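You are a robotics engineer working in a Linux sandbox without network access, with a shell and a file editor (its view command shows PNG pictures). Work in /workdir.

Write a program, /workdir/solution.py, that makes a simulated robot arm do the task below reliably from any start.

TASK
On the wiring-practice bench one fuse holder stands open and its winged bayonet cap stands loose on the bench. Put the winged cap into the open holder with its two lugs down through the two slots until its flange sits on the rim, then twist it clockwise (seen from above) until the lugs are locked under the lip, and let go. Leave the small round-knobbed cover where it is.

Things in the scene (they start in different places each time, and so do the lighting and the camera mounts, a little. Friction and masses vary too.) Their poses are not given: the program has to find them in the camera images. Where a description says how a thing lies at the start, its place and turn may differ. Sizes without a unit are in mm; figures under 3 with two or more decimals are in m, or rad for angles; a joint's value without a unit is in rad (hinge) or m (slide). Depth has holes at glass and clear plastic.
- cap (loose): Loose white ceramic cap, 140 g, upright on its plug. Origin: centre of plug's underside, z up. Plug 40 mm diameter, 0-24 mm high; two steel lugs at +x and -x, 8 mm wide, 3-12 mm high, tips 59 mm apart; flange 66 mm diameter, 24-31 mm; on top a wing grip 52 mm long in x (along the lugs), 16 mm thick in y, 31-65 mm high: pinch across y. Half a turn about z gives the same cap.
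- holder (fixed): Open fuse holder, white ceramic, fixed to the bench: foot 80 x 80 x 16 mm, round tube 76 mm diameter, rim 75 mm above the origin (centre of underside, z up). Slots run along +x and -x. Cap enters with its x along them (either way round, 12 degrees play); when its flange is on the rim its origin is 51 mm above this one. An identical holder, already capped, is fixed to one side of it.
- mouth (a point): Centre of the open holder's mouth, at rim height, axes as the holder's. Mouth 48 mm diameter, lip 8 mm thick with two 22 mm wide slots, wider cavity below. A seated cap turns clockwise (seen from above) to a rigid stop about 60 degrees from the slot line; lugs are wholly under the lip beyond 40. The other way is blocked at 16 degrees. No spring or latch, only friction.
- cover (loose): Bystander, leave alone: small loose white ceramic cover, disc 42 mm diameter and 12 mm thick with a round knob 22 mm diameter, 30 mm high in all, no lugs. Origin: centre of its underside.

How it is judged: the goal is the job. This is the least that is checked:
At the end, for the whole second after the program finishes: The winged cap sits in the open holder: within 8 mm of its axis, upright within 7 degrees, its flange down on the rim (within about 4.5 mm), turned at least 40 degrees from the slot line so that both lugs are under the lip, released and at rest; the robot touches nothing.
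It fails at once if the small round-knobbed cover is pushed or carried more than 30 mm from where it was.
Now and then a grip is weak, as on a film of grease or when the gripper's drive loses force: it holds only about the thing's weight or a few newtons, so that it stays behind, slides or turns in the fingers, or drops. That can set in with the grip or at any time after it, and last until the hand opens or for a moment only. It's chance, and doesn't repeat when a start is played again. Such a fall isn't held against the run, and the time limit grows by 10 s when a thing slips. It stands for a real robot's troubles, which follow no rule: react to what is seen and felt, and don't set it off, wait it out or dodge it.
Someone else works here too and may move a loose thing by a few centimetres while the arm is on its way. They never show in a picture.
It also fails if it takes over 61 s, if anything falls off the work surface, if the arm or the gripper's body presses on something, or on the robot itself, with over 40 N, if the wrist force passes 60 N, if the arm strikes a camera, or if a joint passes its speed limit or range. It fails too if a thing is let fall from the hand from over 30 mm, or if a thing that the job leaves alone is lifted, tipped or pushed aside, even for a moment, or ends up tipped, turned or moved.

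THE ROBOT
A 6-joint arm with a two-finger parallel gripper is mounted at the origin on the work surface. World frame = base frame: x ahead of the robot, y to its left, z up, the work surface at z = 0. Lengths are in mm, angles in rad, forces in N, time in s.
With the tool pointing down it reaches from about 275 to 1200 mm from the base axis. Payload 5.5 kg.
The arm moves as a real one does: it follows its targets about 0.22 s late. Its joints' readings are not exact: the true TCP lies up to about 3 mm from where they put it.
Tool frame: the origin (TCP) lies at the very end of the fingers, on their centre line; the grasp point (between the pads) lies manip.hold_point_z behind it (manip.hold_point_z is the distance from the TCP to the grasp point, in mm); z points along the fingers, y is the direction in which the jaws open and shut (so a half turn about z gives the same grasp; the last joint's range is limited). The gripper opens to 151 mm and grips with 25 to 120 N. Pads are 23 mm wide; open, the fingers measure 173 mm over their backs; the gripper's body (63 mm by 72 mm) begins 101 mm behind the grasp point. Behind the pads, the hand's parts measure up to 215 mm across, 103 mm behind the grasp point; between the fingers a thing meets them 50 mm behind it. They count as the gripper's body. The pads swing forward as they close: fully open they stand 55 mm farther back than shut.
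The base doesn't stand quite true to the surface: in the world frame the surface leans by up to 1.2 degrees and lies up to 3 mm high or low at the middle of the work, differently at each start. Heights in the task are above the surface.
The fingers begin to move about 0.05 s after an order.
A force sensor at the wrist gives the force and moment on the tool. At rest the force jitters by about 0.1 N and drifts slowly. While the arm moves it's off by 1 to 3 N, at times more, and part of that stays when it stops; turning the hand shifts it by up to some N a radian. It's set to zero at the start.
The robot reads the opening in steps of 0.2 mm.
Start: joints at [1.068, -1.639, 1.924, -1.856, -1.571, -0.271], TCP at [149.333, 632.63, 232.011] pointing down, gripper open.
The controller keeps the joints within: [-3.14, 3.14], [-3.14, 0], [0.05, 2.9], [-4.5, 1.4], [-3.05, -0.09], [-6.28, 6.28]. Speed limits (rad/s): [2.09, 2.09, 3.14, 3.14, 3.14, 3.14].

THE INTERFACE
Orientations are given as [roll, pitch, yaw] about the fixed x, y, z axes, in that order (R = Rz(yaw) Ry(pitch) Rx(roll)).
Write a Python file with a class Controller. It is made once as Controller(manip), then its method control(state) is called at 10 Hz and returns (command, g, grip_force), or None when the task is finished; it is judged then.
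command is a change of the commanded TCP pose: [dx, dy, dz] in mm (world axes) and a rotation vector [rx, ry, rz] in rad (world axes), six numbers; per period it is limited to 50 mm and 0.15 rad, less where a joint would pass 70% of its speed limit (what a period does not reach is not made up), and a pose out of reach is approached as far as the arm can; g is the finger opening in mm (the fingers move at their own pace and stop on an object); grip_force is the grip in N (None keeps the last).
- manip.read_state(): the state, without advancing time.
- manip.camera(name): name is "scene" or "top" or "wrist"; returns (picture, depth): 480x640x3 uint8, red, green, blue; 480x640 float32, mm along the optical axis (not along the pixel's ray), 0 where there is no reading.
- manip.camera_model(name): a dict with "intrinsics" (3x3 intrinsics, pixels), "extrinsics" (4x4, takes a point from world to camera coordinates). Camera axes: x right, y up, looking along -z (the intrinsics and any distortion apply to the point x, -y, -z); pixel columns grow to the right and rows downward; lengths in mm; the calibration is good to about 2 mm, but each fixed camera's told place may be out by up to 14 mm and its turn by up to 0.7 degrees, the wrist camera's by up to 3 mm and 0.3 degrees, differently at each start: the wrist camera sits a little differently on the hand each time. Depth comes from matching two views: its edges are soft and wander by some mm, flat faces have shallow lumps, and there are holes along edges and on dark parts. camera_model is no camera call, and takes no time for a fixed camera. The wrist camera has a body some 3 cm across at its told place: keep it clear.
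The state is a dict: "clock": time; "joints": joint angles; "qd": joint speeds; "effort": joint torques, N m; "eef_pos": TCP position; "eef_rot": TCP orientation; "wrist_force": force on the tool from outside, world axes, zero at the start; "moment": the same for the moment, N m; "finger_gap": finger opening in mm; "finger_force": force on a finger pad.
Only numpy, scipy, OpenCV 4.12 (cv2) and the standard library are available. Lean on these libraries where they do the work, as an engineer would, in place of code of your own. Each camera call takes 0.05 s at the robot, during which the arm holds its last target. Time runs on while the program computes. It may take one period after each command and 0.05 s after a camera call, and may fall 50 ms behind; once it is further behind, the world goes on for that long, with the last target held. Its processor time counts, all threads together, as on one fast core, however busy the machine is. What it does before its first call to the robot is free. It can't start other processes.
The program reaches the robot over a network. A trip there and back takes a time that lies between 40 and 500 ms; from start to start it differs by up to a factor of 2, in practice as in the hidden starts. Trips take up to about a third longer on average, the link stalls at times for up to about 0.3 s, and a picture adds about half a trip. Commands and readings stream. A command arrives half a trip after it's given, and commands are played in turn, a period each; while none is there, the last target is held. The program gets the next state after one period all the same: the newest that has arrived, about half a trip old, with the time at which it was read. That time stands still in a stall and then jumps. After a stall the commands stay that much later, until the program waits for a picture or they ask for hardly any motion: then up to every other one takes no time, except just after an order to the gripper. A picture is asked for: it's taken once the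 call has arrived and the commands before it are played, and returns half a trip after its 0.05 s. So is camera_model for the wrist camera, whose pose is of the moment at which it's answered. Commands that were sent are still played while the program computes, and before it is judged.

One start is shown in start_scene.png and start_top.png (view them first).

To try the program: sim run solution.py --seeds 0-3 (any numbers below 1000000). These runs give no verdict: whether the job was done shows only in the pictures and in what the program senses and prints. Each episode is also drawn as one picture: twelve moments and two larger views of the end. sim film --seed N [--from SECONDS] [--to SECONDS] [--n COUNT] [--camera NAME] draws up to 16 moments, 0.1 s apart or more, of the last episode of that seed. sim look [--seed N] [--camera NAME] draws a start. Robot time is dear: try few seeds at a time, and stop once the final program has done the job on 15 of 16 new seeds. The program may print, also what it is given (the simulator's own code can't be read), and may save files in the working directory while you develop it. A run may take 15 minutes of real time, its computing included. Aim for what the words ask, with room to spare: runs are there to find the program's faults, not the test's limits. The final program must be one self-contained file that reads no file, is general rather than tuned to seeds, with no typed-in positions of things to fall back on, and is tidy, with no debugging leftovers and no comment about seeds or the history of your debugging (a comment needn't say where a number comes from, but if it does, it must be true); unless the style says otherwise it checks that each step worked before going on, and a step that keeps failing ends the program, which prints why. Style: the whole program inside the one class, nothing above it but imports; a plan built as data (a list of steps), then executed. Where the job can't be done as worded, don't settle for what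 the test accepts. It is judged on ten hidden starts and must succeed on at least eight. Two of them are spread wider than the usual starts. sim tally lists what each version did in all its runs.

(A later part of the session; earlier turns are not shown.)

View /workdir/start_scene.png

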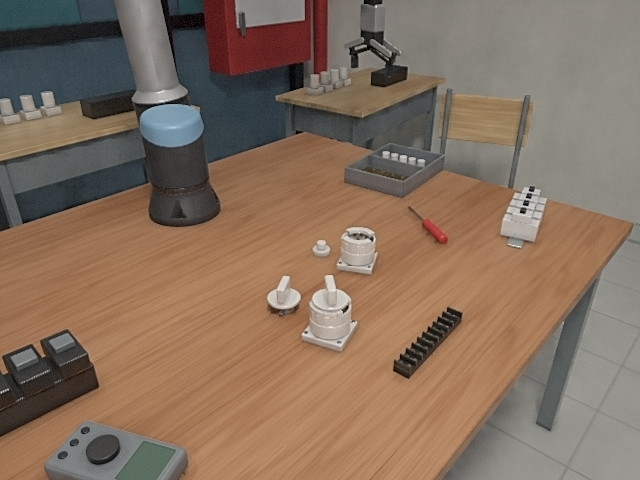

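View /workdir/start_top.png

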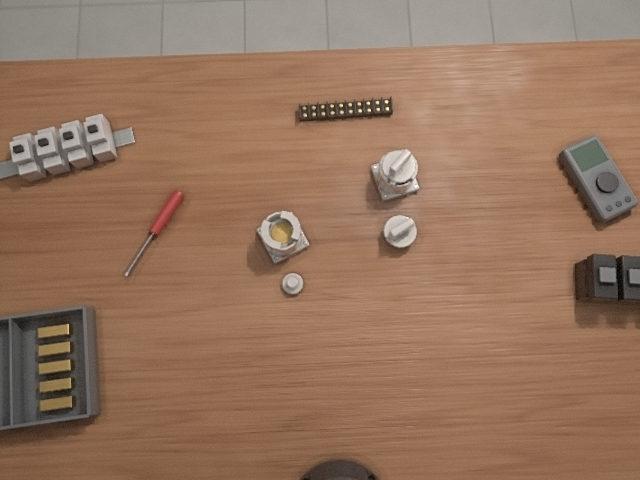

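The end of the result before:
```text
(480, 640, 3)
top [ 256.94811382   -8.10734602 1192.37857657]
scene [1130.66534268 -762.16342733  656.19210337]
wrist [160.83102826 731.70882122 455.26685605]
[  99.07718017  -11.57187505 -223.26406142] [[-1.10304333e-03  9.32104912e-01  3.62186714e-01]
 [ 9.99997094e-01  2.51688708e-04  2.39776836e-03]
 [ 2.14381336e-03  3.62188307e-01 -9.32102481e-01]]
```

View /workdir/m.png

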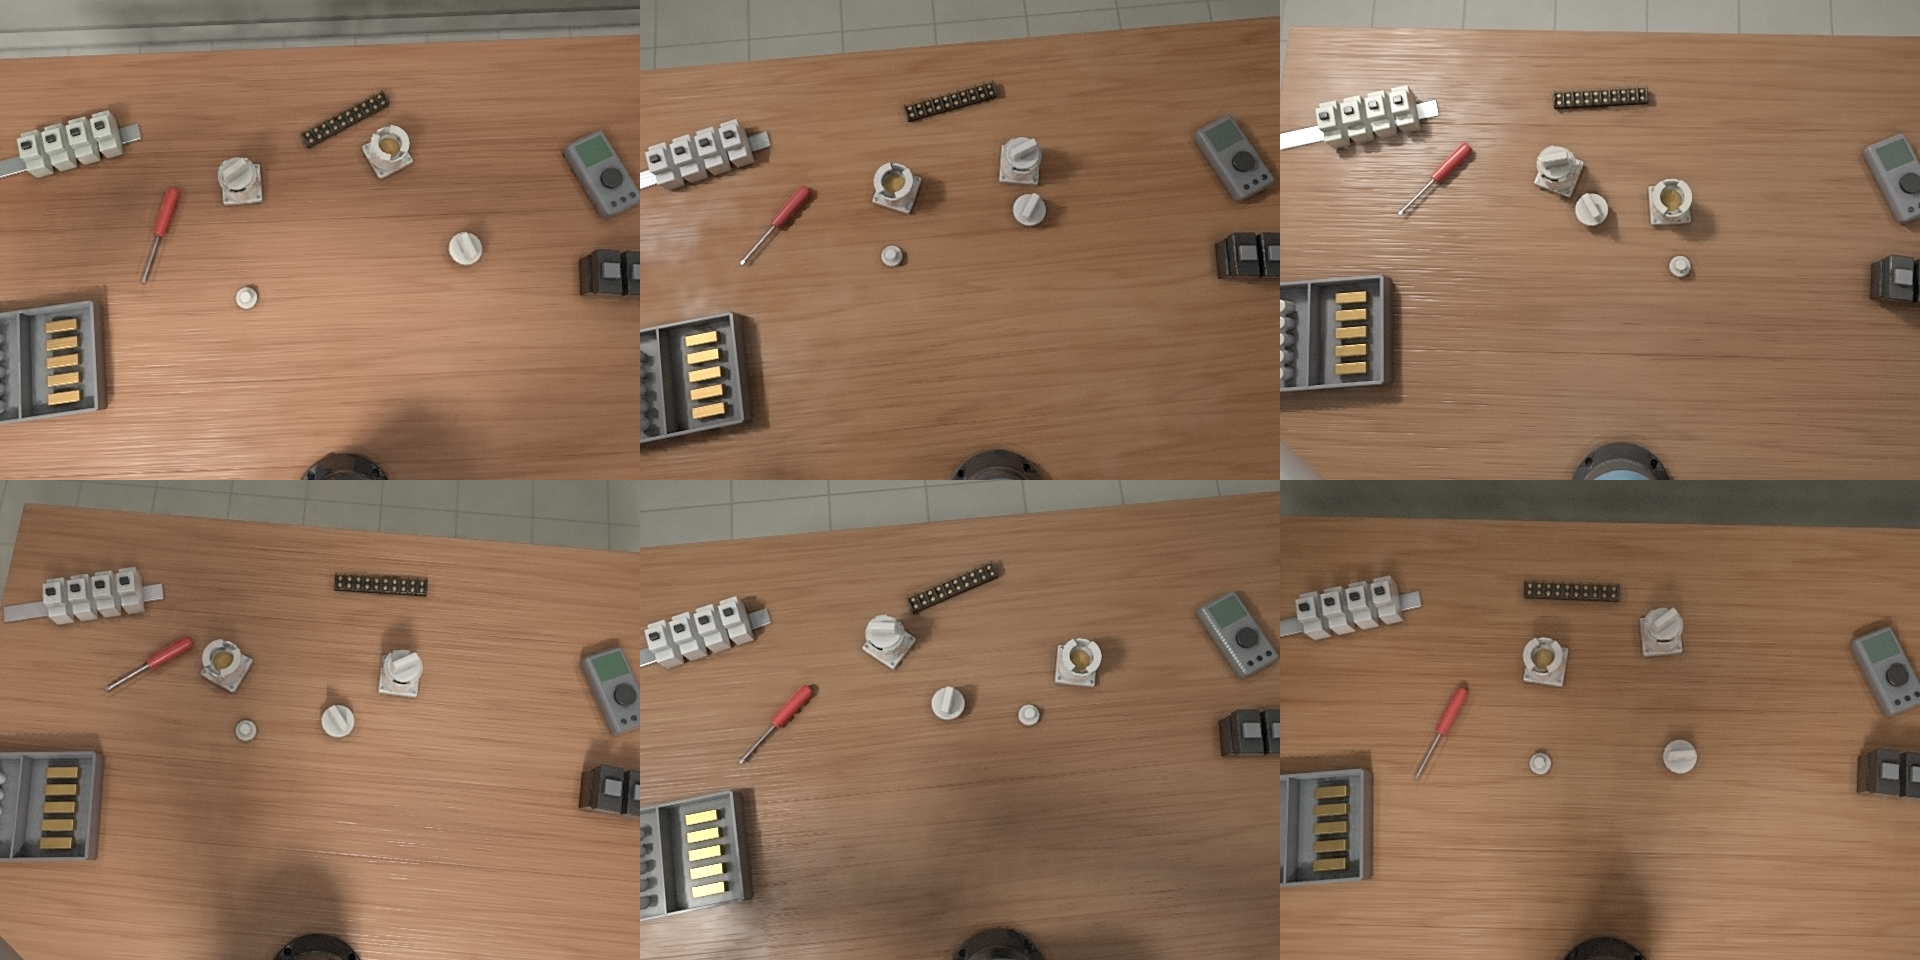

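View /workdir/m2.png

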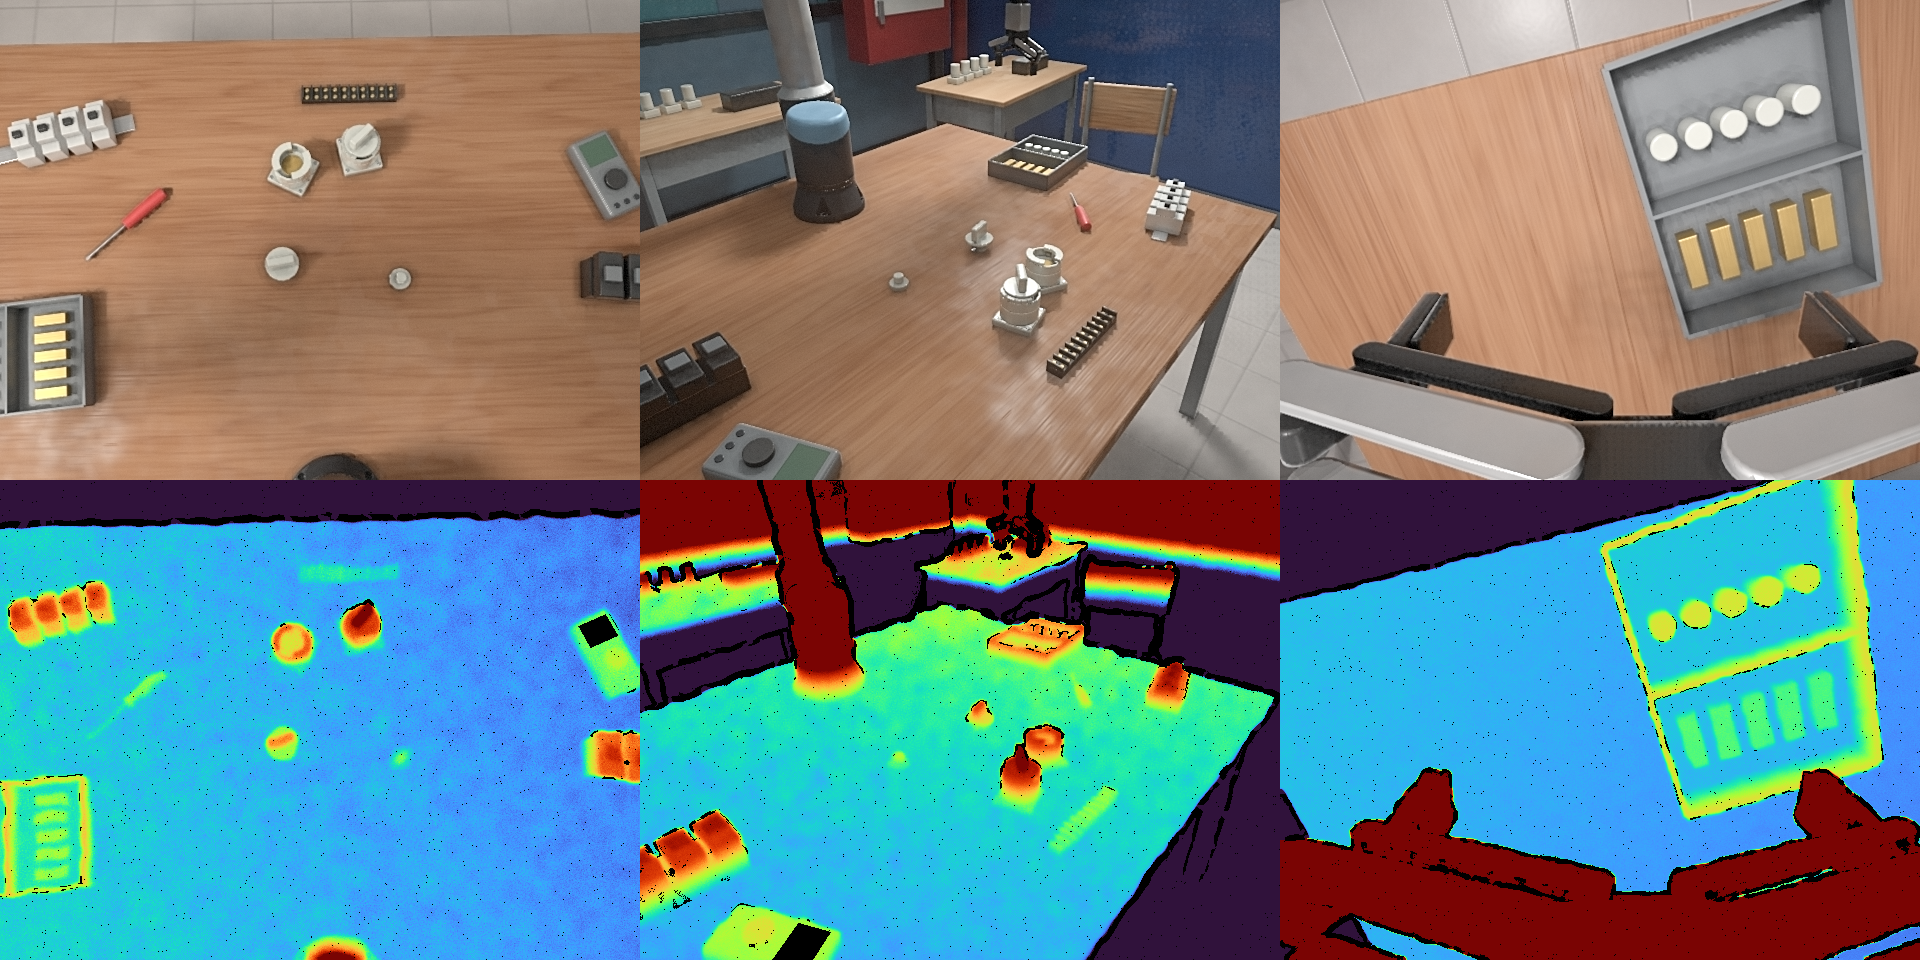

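```bash
cd /workdir; cat > probe2.py <<'E'
import numpy as np, pickle, os, cv2
from scipy.spatial.transform import Rotation as R
class Controller:
    def __init__(s, m):
        s.m=m; s.g=150; s.f=60; s.gen=s.run(); s.d={}; s.log=[]
    def control(s, st):
        s.st=st
        if not hasattr(s,'p'): s.p=np.array(st['eef_pos']); s.r=R.from_euler('xyz',st['eef_rot'])
        c=next(s.gen,None)
        s.log.append((st,s.p.copy()))
        if c is None:
            s.d['log']=s.log
            i=len([f for f in os.listdir('data') if f.startswith('q')])
            pickle.dump(s.d,open(f'data/q{i}.pkl','wb'))
            return None
        return c,s.g,s.f
    def shot(s,n,key):
        im,dp=s.m.camera(n); m=s.m.camera_model(n); s.d[key]=(im,dp,m,s.m.read_state()); return im,dp,m
    def move(s,p,yaw,v=400,w=1.2):
        p=np.array(p,float); r=R.from_euler('xyz',[np.pi,0,yaw]); dp=p-s.p; dr=(r*s.r.inv()).as_rotvec()
        n=int(max(1.5*np.linalg.norm(dp)/v,1.5*np.linalg.norm(dr)/w,.4)*10)+1
        t=np.linspace(0,1,n+1); t=np.diff(3*t*t-2*t**3)
        for a in t:
            s.p=s.p+dp*a; yield np.r_[dp*a,dr*a]
        s.r=r
        for i in range(7): yield np.zeros(6)
        print(s.st['clock'],s.st['eef_pos']-p)
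    def run(s):
        im,dp,m=s.shot('top','top')
        K=m['intrinsics'];T=np.linalg.inv(m['extrinsics'])
        v,u=np.mgrid[:480,:640]
        P=np.stack([(u-K[0,2])/K[0,0]*dp,-(v-K[1,2])/K[1,1]*dp,-dp],-1)@T[:3,:3].T+T[:3,3]
        Q=P[(dp>0)&(abs(P[...,2])<40)][::20]
        for tol in (10,5,3):
            c=np.linalg.lstsq(np.c_[Q[:,:2],np.ones(len(Q))],Q[:,2],rcond=None)[0]
            Q=Q[abs(Q[:,:2]@c[:2]+c[2]-Q[:,2])<tol]
        h=P[...,2]-P[...,:2]@c[:2]-c[2]
        n,l=cv2.connectedComponents(((h>25)&(dp>0)).astype('u1'))
        for i in range(1,n):
            q=P[l==i]; hh=h[l==i]; ct=q.mean(0)
            if len(q)>200 and abs(ct[1])<330 and ct[0]>250:
                print(ct,len(q),hh.max())
                if hh.max()<68: cap=ct
                elif hh.max()<90: hol=ct
        yaw=0.
        yield from s.move([hol[0]-40,hol[1],160],yaw)
        s.shot('wrist','h0'); s.g=45
        yield from s.move([hol[0]-55,hol[1],125],yaw)
        s.shot('wrist','h1')
        yield from s.move([hol[0],hol[1],125],yaw)
        s.shot('wrist','h2')
        yield from s.move([cap[0]-40,cap[1],130],yaw)
        s.shot('wrist','c0')
        yield from s.move([cap[0],cap[1],130],yaw)
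        s.shot('wrist','c1')
        yield from s.move([cap[0],cap[1],130],yaw+.7)
        s.shot('wrist','c2'); s.shot('scene','s'); s.shot('top','t2')
E
sim run probe2.py --seeds 0-1
cat > v2.py <<'E'
import cv2,numpy as np,pickle,sys
d=pickle.load(open(sys.argv[1],'rb'))
rows=[]
for n in sys.argv[2:]:
    im,dp,m=d[n][:3]
    K=m['intrinsics'];T=np.linalg.inv(m['extrinsics'])
    v,u=np.mgrid[:480,:640]
    P=np.stack([(u-K[0,2])/K[0,0]*dp,-(v-K[1,2])/K[1,1]*dp,-dp],-1)@T[:3,:3].T+T[:3,3]
    h=cv2.applyColorMap(np.clip((P[...,2]+20)*2,0,255).astype('u1'),cv2.COLORMAP_TURBO);h[dp==0]=0
    rows.append(np.vstack([im[...,::-1],h]))
cv2.imwrite('m2.png',np.hstack(rows))
E
python3 v2.py data/q0.pkl h0 h1 h2; cp m2.png m.png; python3 v2.py data/q0.pkl c0 c2 s
```

View /workdir/m.png

View /workdir/m2.png

```text
seed 0: stopped at 6.94 s: the program stopped with an error, or used up its computing time (6.94 s, 0.05 s of it while the program computed)
  peaks (forces smoothed over 0.04 s; joint_speed as a share of its limit): {'wrist_N': 1.06, 'joint_speed': 0.45}
  printed:
    Traceback (most recent call last):
      File "/workdir/probe2.py", line 9, in control
        c=next(s.gen,None)
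      File "/workdir/probe2.py", line 52, in run
        yield from s.move([cap[0]-40,cap[1],130],yaw)
                           ^^^
    UnboundLocalError: cannot access local variable 'cap' where it is not associated with a value
    [676.86089247 -66.5445159   81.38585561] 1442 120.2814368435707
    [653.07587689  68.41603524  62.69729111] 1437 78.63175831928665
    [457.2355666   92.5013853   52.99630293] 777 69.11892527853833
    3.2333 [-0.10381766  0.22773087  0.03708493]
    4.85 [0.06299661 0.01040748 0.16247373]
    6.4667 [-0.25885405 -0.00120062  0.00598349]
seed 1: stopped at 7.85 s: the program stopped with an error, or used up its computing time (7.85 s, 0.05 s of it while the program computed)
  peaks (forces smoothed over 0.04 s; joint_speed as a share of its limit): {'wrist_N': 0.89, 'joint_speed': 0.59}
  printed:
    Traceback (most recent call last):
      File "/workdir/probe2.py", line 9, in control
        c=next(s.gen,None)
      File "/workdir/probe2.py", line 52, in run
        yield from s.move([cap[0]-40,cap[1],130],yaw)
                           ^^^
    UnboundLocalError: cannot access local variable 'cap' where it is not associated with a value
    [ 672.60268237 -100.73847986   50.05223657] 1349 80.04903128588415
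    [613.63367337 199.36761907  75.80277138] 1357 119.81844287924926
    [ 459.38717115 -239.91107875   39.37165855] 662 68.08484332635075
    4.4083 [-0.0311733   0.09853322  0.01401097]
    5.9333 [0.04511442 0.00389584 0.11631686]
    7.475 [-0.1766333   0.00717745  0.00042943]
seed 0 drawn, picture: /workdir/pics/film_3_0.png
seed 1 drawn, picture: /workdir/pics/film_3_1.png
2 run
Traceback (most recent call last):
  File "/workdir/v2.py", line 2, in <module>
    d=pickle.load(open(sys.argv[1],'rb'))
                  ~~~~^^^^^^^^^^^^^^^^^^
FileNotFoundError: [Errno 2] No such file or directory: 'data/q0.pkl'
Traceback (most recent call last):
  File "/workdir/v2.py", line 2, in <module>
    d=pickle.load(open(sys.argv[1],'rb'))
                  ~~~~^^^^^^^^^^^^^^^^^^
FileNotFoundError: [Errno 2] No such file or directory: 'data/q0.pkl'
```

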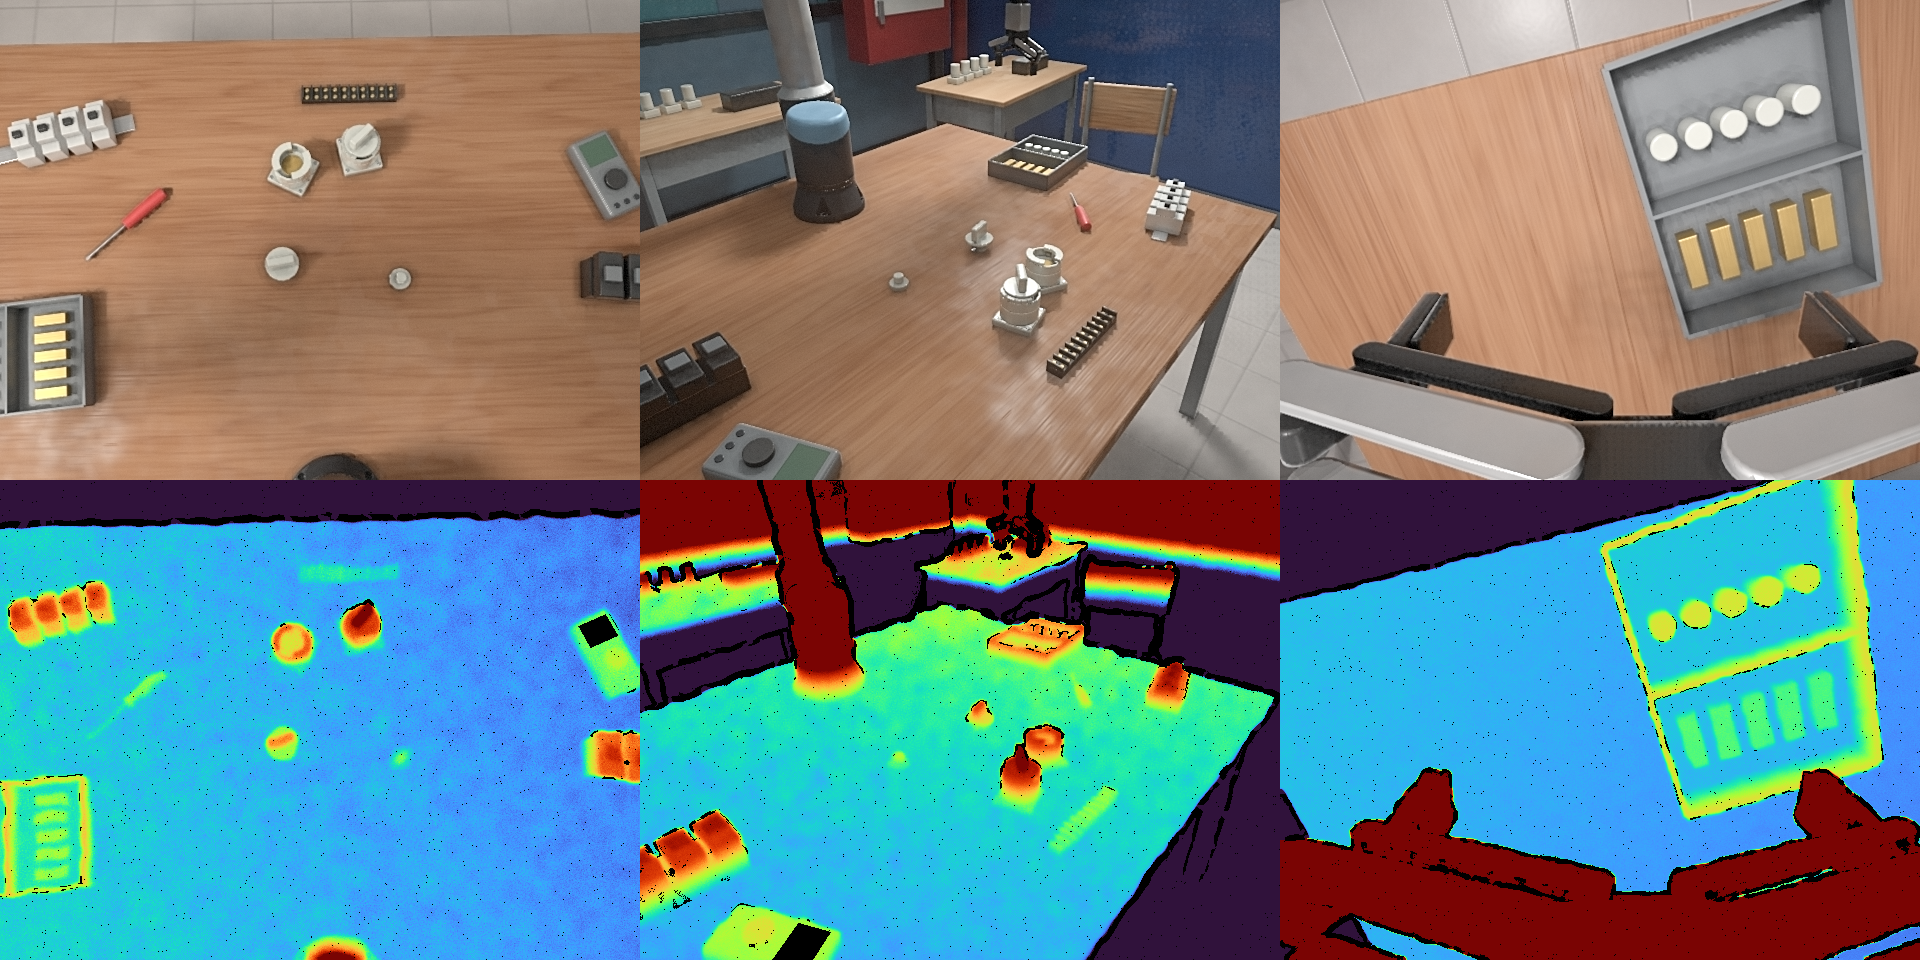

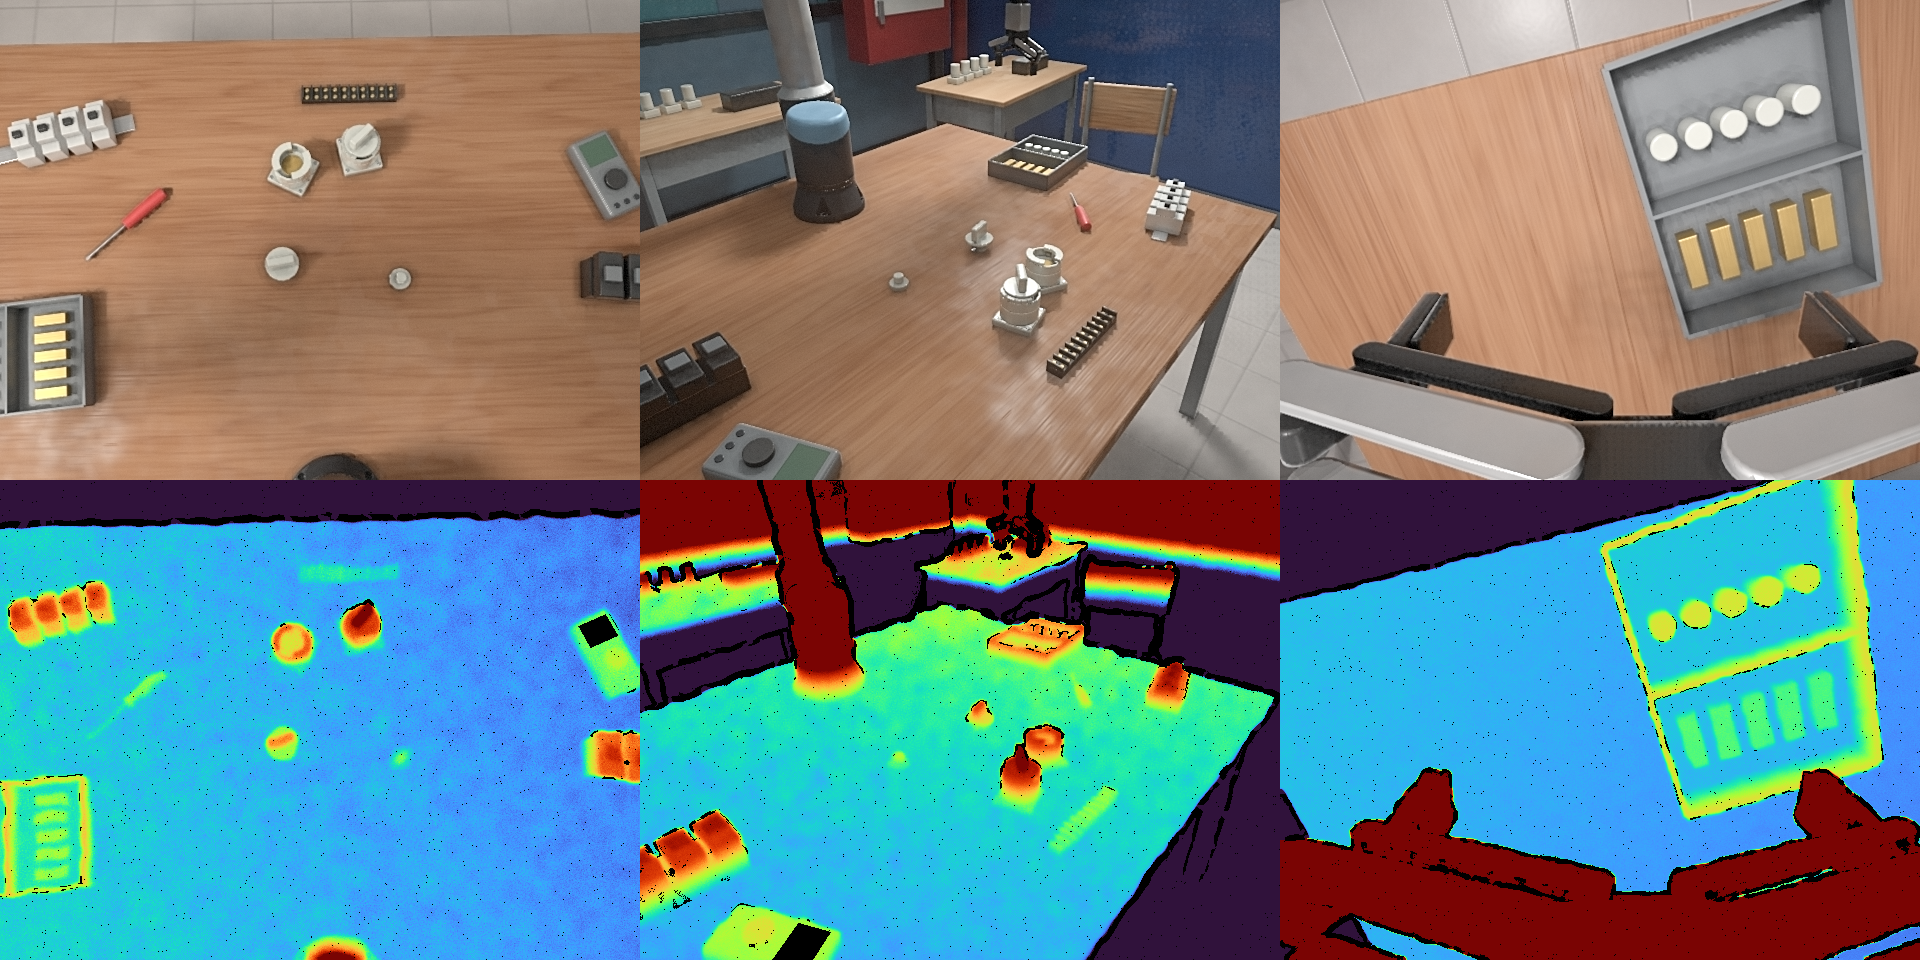

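```bash
cd /workdir; sed -i 's/hh.max()<68/hh.max()<73/' probe2.py; sim run probe2.py --seeds 0-1
python3 v2.py data/q0.pkl h0 h1 h2; cp m2.png m.png; python3 v2.py data/q0.pkl c0 c2 s
```

View /workdir/m.png

View /workdir/m2.png

```text
seed 0: ran (14.92 s, 0.08 s of it while the program computed)
  peaks (forces smoothed over 0.04 s; joint_speed as a share of its limit): {'wrist_N': 1.83, 'joint_speed': 0.36}
  printed:
    [676.86089247 -66.5445159   81.38585561] 1442 120.2814368435707
    [653.07587689  68.41603524  62.69729111] 1437 78.63175831928665
    [457.2355666   92.5013853   52.99630293] 777 69.11892527853833
    3.775 [-0.10770688  0.14546367  0.01809749]
    5.375 [0.05757995 0.01175586 0.16020745]
    6.9667 [-0.25359336  0.00072361  0.01502468]
    8.9833 [ 0.40075766 -0.03289048  0.04383995]
    10.5833 [-0.30732725  0.00871785  0.00980747]
    12.6583 [-0.00292376 -0.00230174  0.00696114]
seed 1: ran (15.13 s, 0.12 s of it while the program computed)
  peaks (forces smoothed over 0.04 s; joint_speed as a share of its limit): {'wrist_N': 1.63, 'joint_speed': 0.39}
  printed:
    [ 672.60268237 -100.73847986   50.05223657] 1349 80.04903128588415
    [613.63367337 199.36761907  75.80277138] 1357 119.81844287924926
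    [ 459.38717115 -239.91107875   39.37165855] 662 68.08484332635075
    4.375 [-0.05344057  0.09855677  0.01142671]
    5.9167 [ 0.03816995 -0.00091776  0.10557551]
    7.4333 [-0.18316479 -0.0065958  -0.00246836]
    9.5667 [0.23485908 0.10095125 0.00995106]
    11.1083 [-0.1385485  -0.00316821 -0.00411351]
    13.0417 [-0.00312698 -0.00828242  0.00787179]
seed 0 drawn, picture: /workdir/pics/film_5_0.png
seed 1 drawn, picture: /workdir/pics/film_5_1.png
2 run
```

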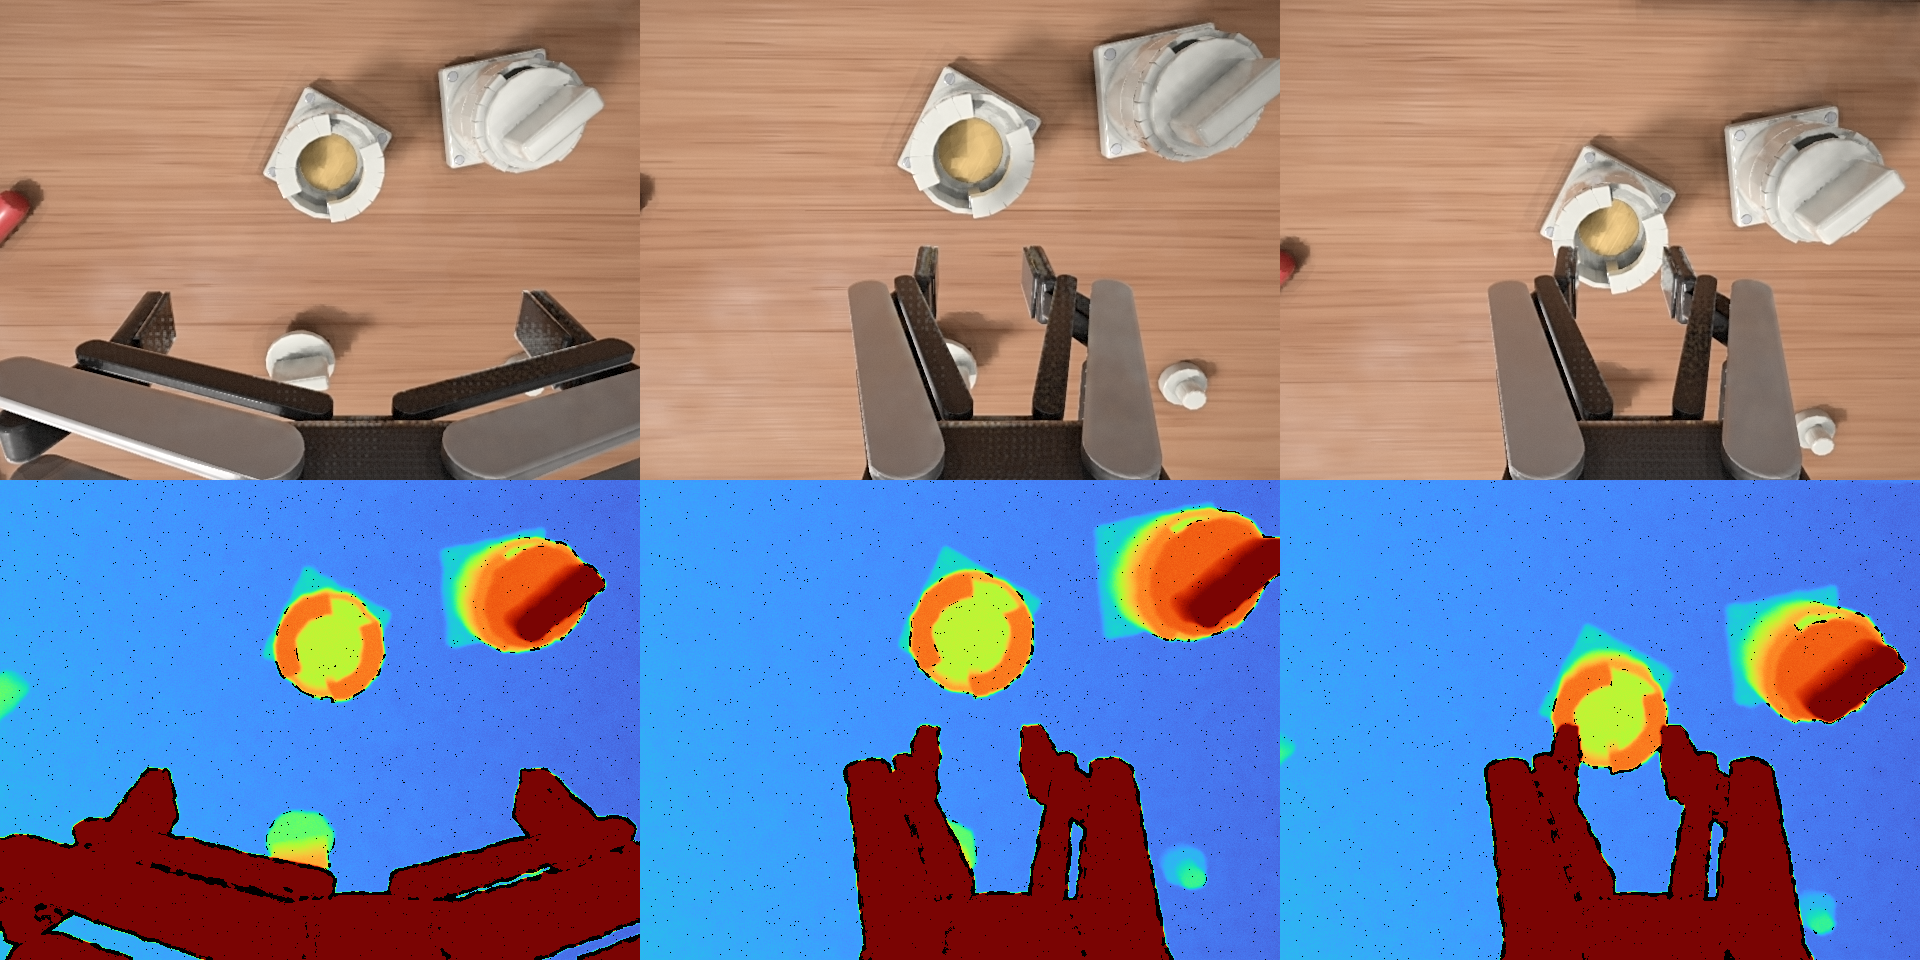

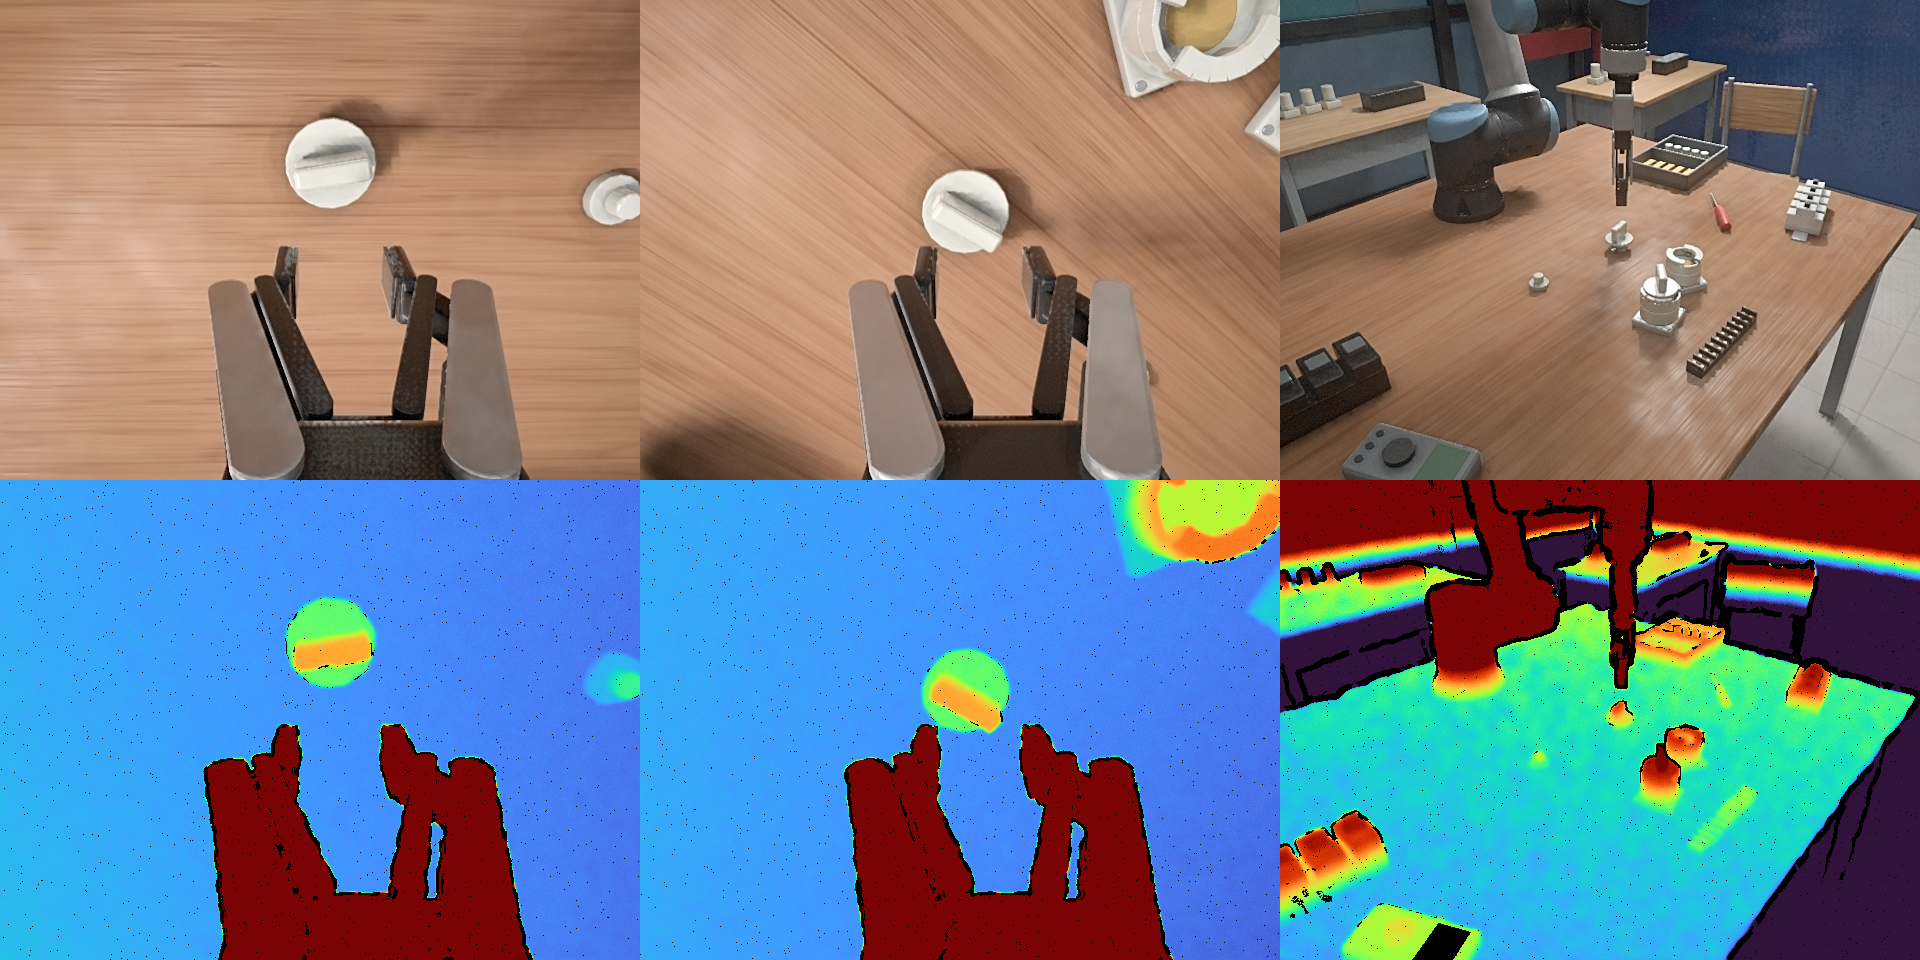

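```bash
cd /workdir; cat > probe3.py <<'E'
import pickle, os
class Controller:
    def __init__(s, m): s.m=m
    def control(s, st):
        i=len([f for f in os.listdir('data') if f.startswith('t')])
        pickle.dump({'top':s.m.camera('top')+(s.m.camera_model('top'),)},open(f'data/t{i}.pkl','wb'))
E
sim run probe3.py --seeds 2-9 | grep -c ran
cat > a.py <<'E'
import cv2,numpy as np,pickle
from scipy.spatial.transform import Rotation as R
def cloud(s):
    im,dp,m=s[:3]
    K=m['intrinsics'];T=np.linalg.inv(m['extrinsics'])
    v,u=np.mgrid[:480,:640]
    return np.stack([(u-K[0,2])/K[0,0]*dp,-(v-K[1,2])/K[1,1]*dp,-dp],-1)@T[:3,:3].T+T[:3,3],dp>0,T
def plane(P,ok):
    Q=P[ok&(abs(P[...,2])<40)][::20]
    for tol in (10,5,3,2):
        c=np.linalg.lstsq(np.c_[Q[:,:2],np.ones(len(Q))],Q[:,2],rcond=None)[0]
        Q=Q[abs(Q[:,:2]@c[:2]+c[2]-Q[:,2])<tol]
    return c
if __name__=='__main__':
  import matplotlib; matplotlib.use('Agg'); import matplotlib.pyplot as plt
  fig,ax=plt.subplots(2,4,figsize=(22,11)); ax=ax.ravel()
  for f in (0,1):
    d=pickle.load(open(f'data/q{f}.pkl','rb'))
    for k in ('top','h0','h1','h2','c0','c1','c2'):
        P,ok,T=cloud(d[k]); c=plane(P,ok); st=d[k][3]
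        Rt=R.from_euler('xyz',st['eef_rot']).as_matrix()
        print(f,k,np.degrees(c[:2]).round(2),(c@[550,0,1]).round(1),(Rt.T@(T[:3,3]-st['eef_pos'])).round(2))
        h=P[...,2]-P[...,:2]@c[:2]-c[2]
        if k=='h1':
            m=ok&(h>40)&(h<80); q=P[m]; ct=np.array([653,68] if f==0 else [672,-100]); s=np.linalg.norm(q[:,:2]-ct,axis=1)<55
            a=ax[f*4].scatter(q[s,0],q[s,1],c=h[m][s],s=6,cmap='turbo');plt.colorbar(a);ax[f*4].axis('equal')
            print('rim',np.median(h[m][s][h[m][s]>70]))
        if k=='c1':
            m=ok&(h>5)&(h<80); q=P[m]; ct=np.array([457,92] if f==0 else [459,-240]); s=np.linalg.norm(q[:,:2]-ct,axis=1)<55
            a=ax[f*4+1].scatter(q[s,0],q[s,1],c=h[m][s],s=6,cmap='turbo');plt.colorbar(a);ax[f*4+1].axis('equal')
            L=(P[ok&(h>100)]-st['eef_pos'])@Rt
            ax[f*4+2].scatter(L[::3,1],-L[::3,2],s=1);ax[f*4+2].axis('equal');ax[f*4+2].grid()
            ax[f*4+3].scatter(L[::3,0],-L[::3,2],s=1);ax[f*4+3].axis('equal');ax[f*4+3].grid()
  plt.tight_layout();plt.savefig('m.png',dpi=85)
E
python3 a.py
```

View /workdir/m.png

```text
8
Traceback (most recent call last):
  File "/workdir/a.py", line 15, in <module>
    import matplotlib; matplotlib.use('Agg'); import matplotlib.pyplot as plt
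    ^^^^^^^^^^^^^^^^^
ModuleNotFoundError: No module named 'matplotlib'
```

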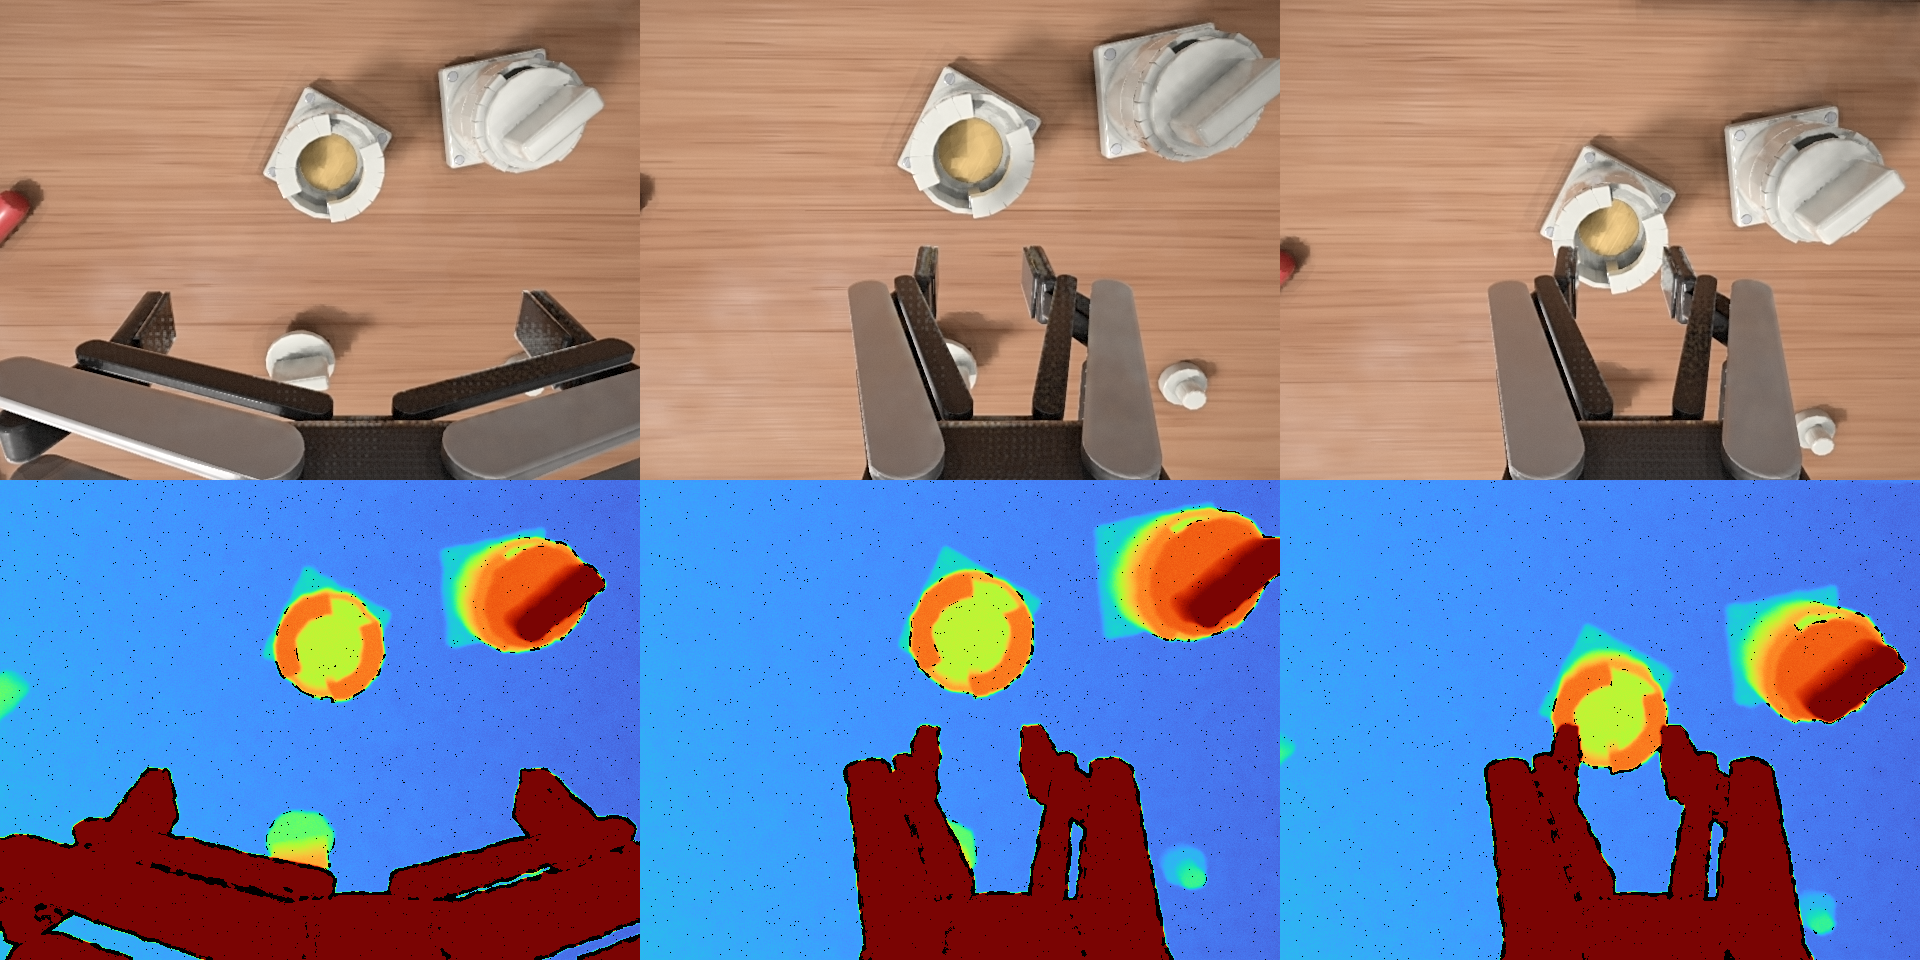

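```bash
cd /workdir; python3 - <<'E'
s=open('a.py').read()
s=s[:s.index("if __name__")]+'''
def scat(xy,c,lo,hi,ct,half):
    im=np.zeros((480,480,3),'u1'); col=cv2.applyColorMap(np.clip((c-lo)/(hi-lo)*255,0,255).astype('u1')[:,None],cv2.COLORMAP_TURBO)[:,0]
    k=240/half
    for g in range(-400,400,10):
        a=int(240+g*k); cv2.line(im,(a,0),(a,480),(50,50,50) if g%50 else (110,110,110)); cv2.line(im,(0,a),(480,a),(50,50,50) if g%50 else (110,110,110))
    for i in np.argsort(c):
        cv2.circle(im,(int(240+(xy[i,0]-ct[0])*k),int(240-(xy[i,1]-ct[1])*k)),1,col[i].tolist(),-1)
    return im
if __name__=='__main__':
  rows=[]
  for f in (0,1):
    d=pickle.load(open(f'data/q{f}.pkl','rb')); o=[]
    for k in ('top','h0','h1','h2','c0','c1','c2'):
        P,ok,T=cloud(d[k]); c=plane(P,ok); st=d[k][3]
        Rt=R.from_euler('xyz',st['eef_rot']).as_matrix()
        print(f,k,np.degrees(c[:2]).round(2),(c@[550,0,1]).round(1),(Rt.T@(T[:3,3]-st['eef_pos'])).round(2))
        h=P[...,2]-P[...,:2]@c[:2]-c[2]
        if k=='h1':
            m=ok&(h>40)&(h<80); q=P[m]; ct=np.array([653,68] if f==0 else [672,-100]); s=np.linalg.norm(q[:,:2]-ct,axis=1)<55
            o.append(scat(q[s],h[m][s],45,80,ct,55))
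            print('rim',np.median(h[m][s][h[m][s]>70]))
        if k=='c1':
            m=ok&(h>5)&(h<80); q=P[m]; ct=np.array([457,92] if f==0 else [459,-240]); s=np.linalg.norm(q[:,:2]-ct,axis=1)<55
            o.append(scat(q[s],h[m][s],5,70,ct,55))
            L=((P[ok&(h>100)]-st['eef_pos'])@Rt)[::2]*[1,1,-1]
            o.append(scat(L[:,1:],L[:,0],-30,30,[0,50],100))
            o.append(scat(L[:,::2],L[:,1],-60,60,[0,50],100))
    rows.append(np.hstack(o))
  cv2.imwrite('m.png',np.vstack(rows))
'''
open('a.py','w').write(s)
E
python3 a.py
```

View /workdir/m.png

```text
0 top [-0.21  0.76] 9.0 [-598.88  251.93 -960.37]
0 h0 [-0.26  1.24] 1.1 [  99.07  -11.58 -223.25]
0 h1 [-0.26  1.24] 1.2 [  99.07  -11.57 -223.25]
rim 74.9405894345996
0 h2 [-0.25  1.23] 1.1 [  99.07  -11.58 -223.25]
0 c0 [-0.27  1.25] 1.2 [  99.07  -11.58 -223.25]
0 c1 [-0.27  1.24] 1.1 [  99.08  -11.57 -223.28]
0 c2 [-0.48  1.12] 1.0 [  99.07  -11.57 -223.26]
1 top [-1.16  0.56] -0.5 [-573.23  237.86 -976.64]
1 h0 [-1.15  0.41] -0.8 [  99.07  -11.57 -223.27]
1 h1 [-1.15  0.41] -0.8 [  99.07  -11.58 -223.26]
rim 74.96020519033195
1 h2 [-1.15  0.41] -0.9 [  99.07  -11.57 -223.27]
1 c0 [-1.04  0.43] 0.8 [  99.07  -11.57 -223.27]
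1 c1 [-1.05  0.43] 0.6 [  99.07  -11.57 -223.25]
1 c2 [-1.16  0.32] -0.0 [  99.08  -11.58 -223.26]
```

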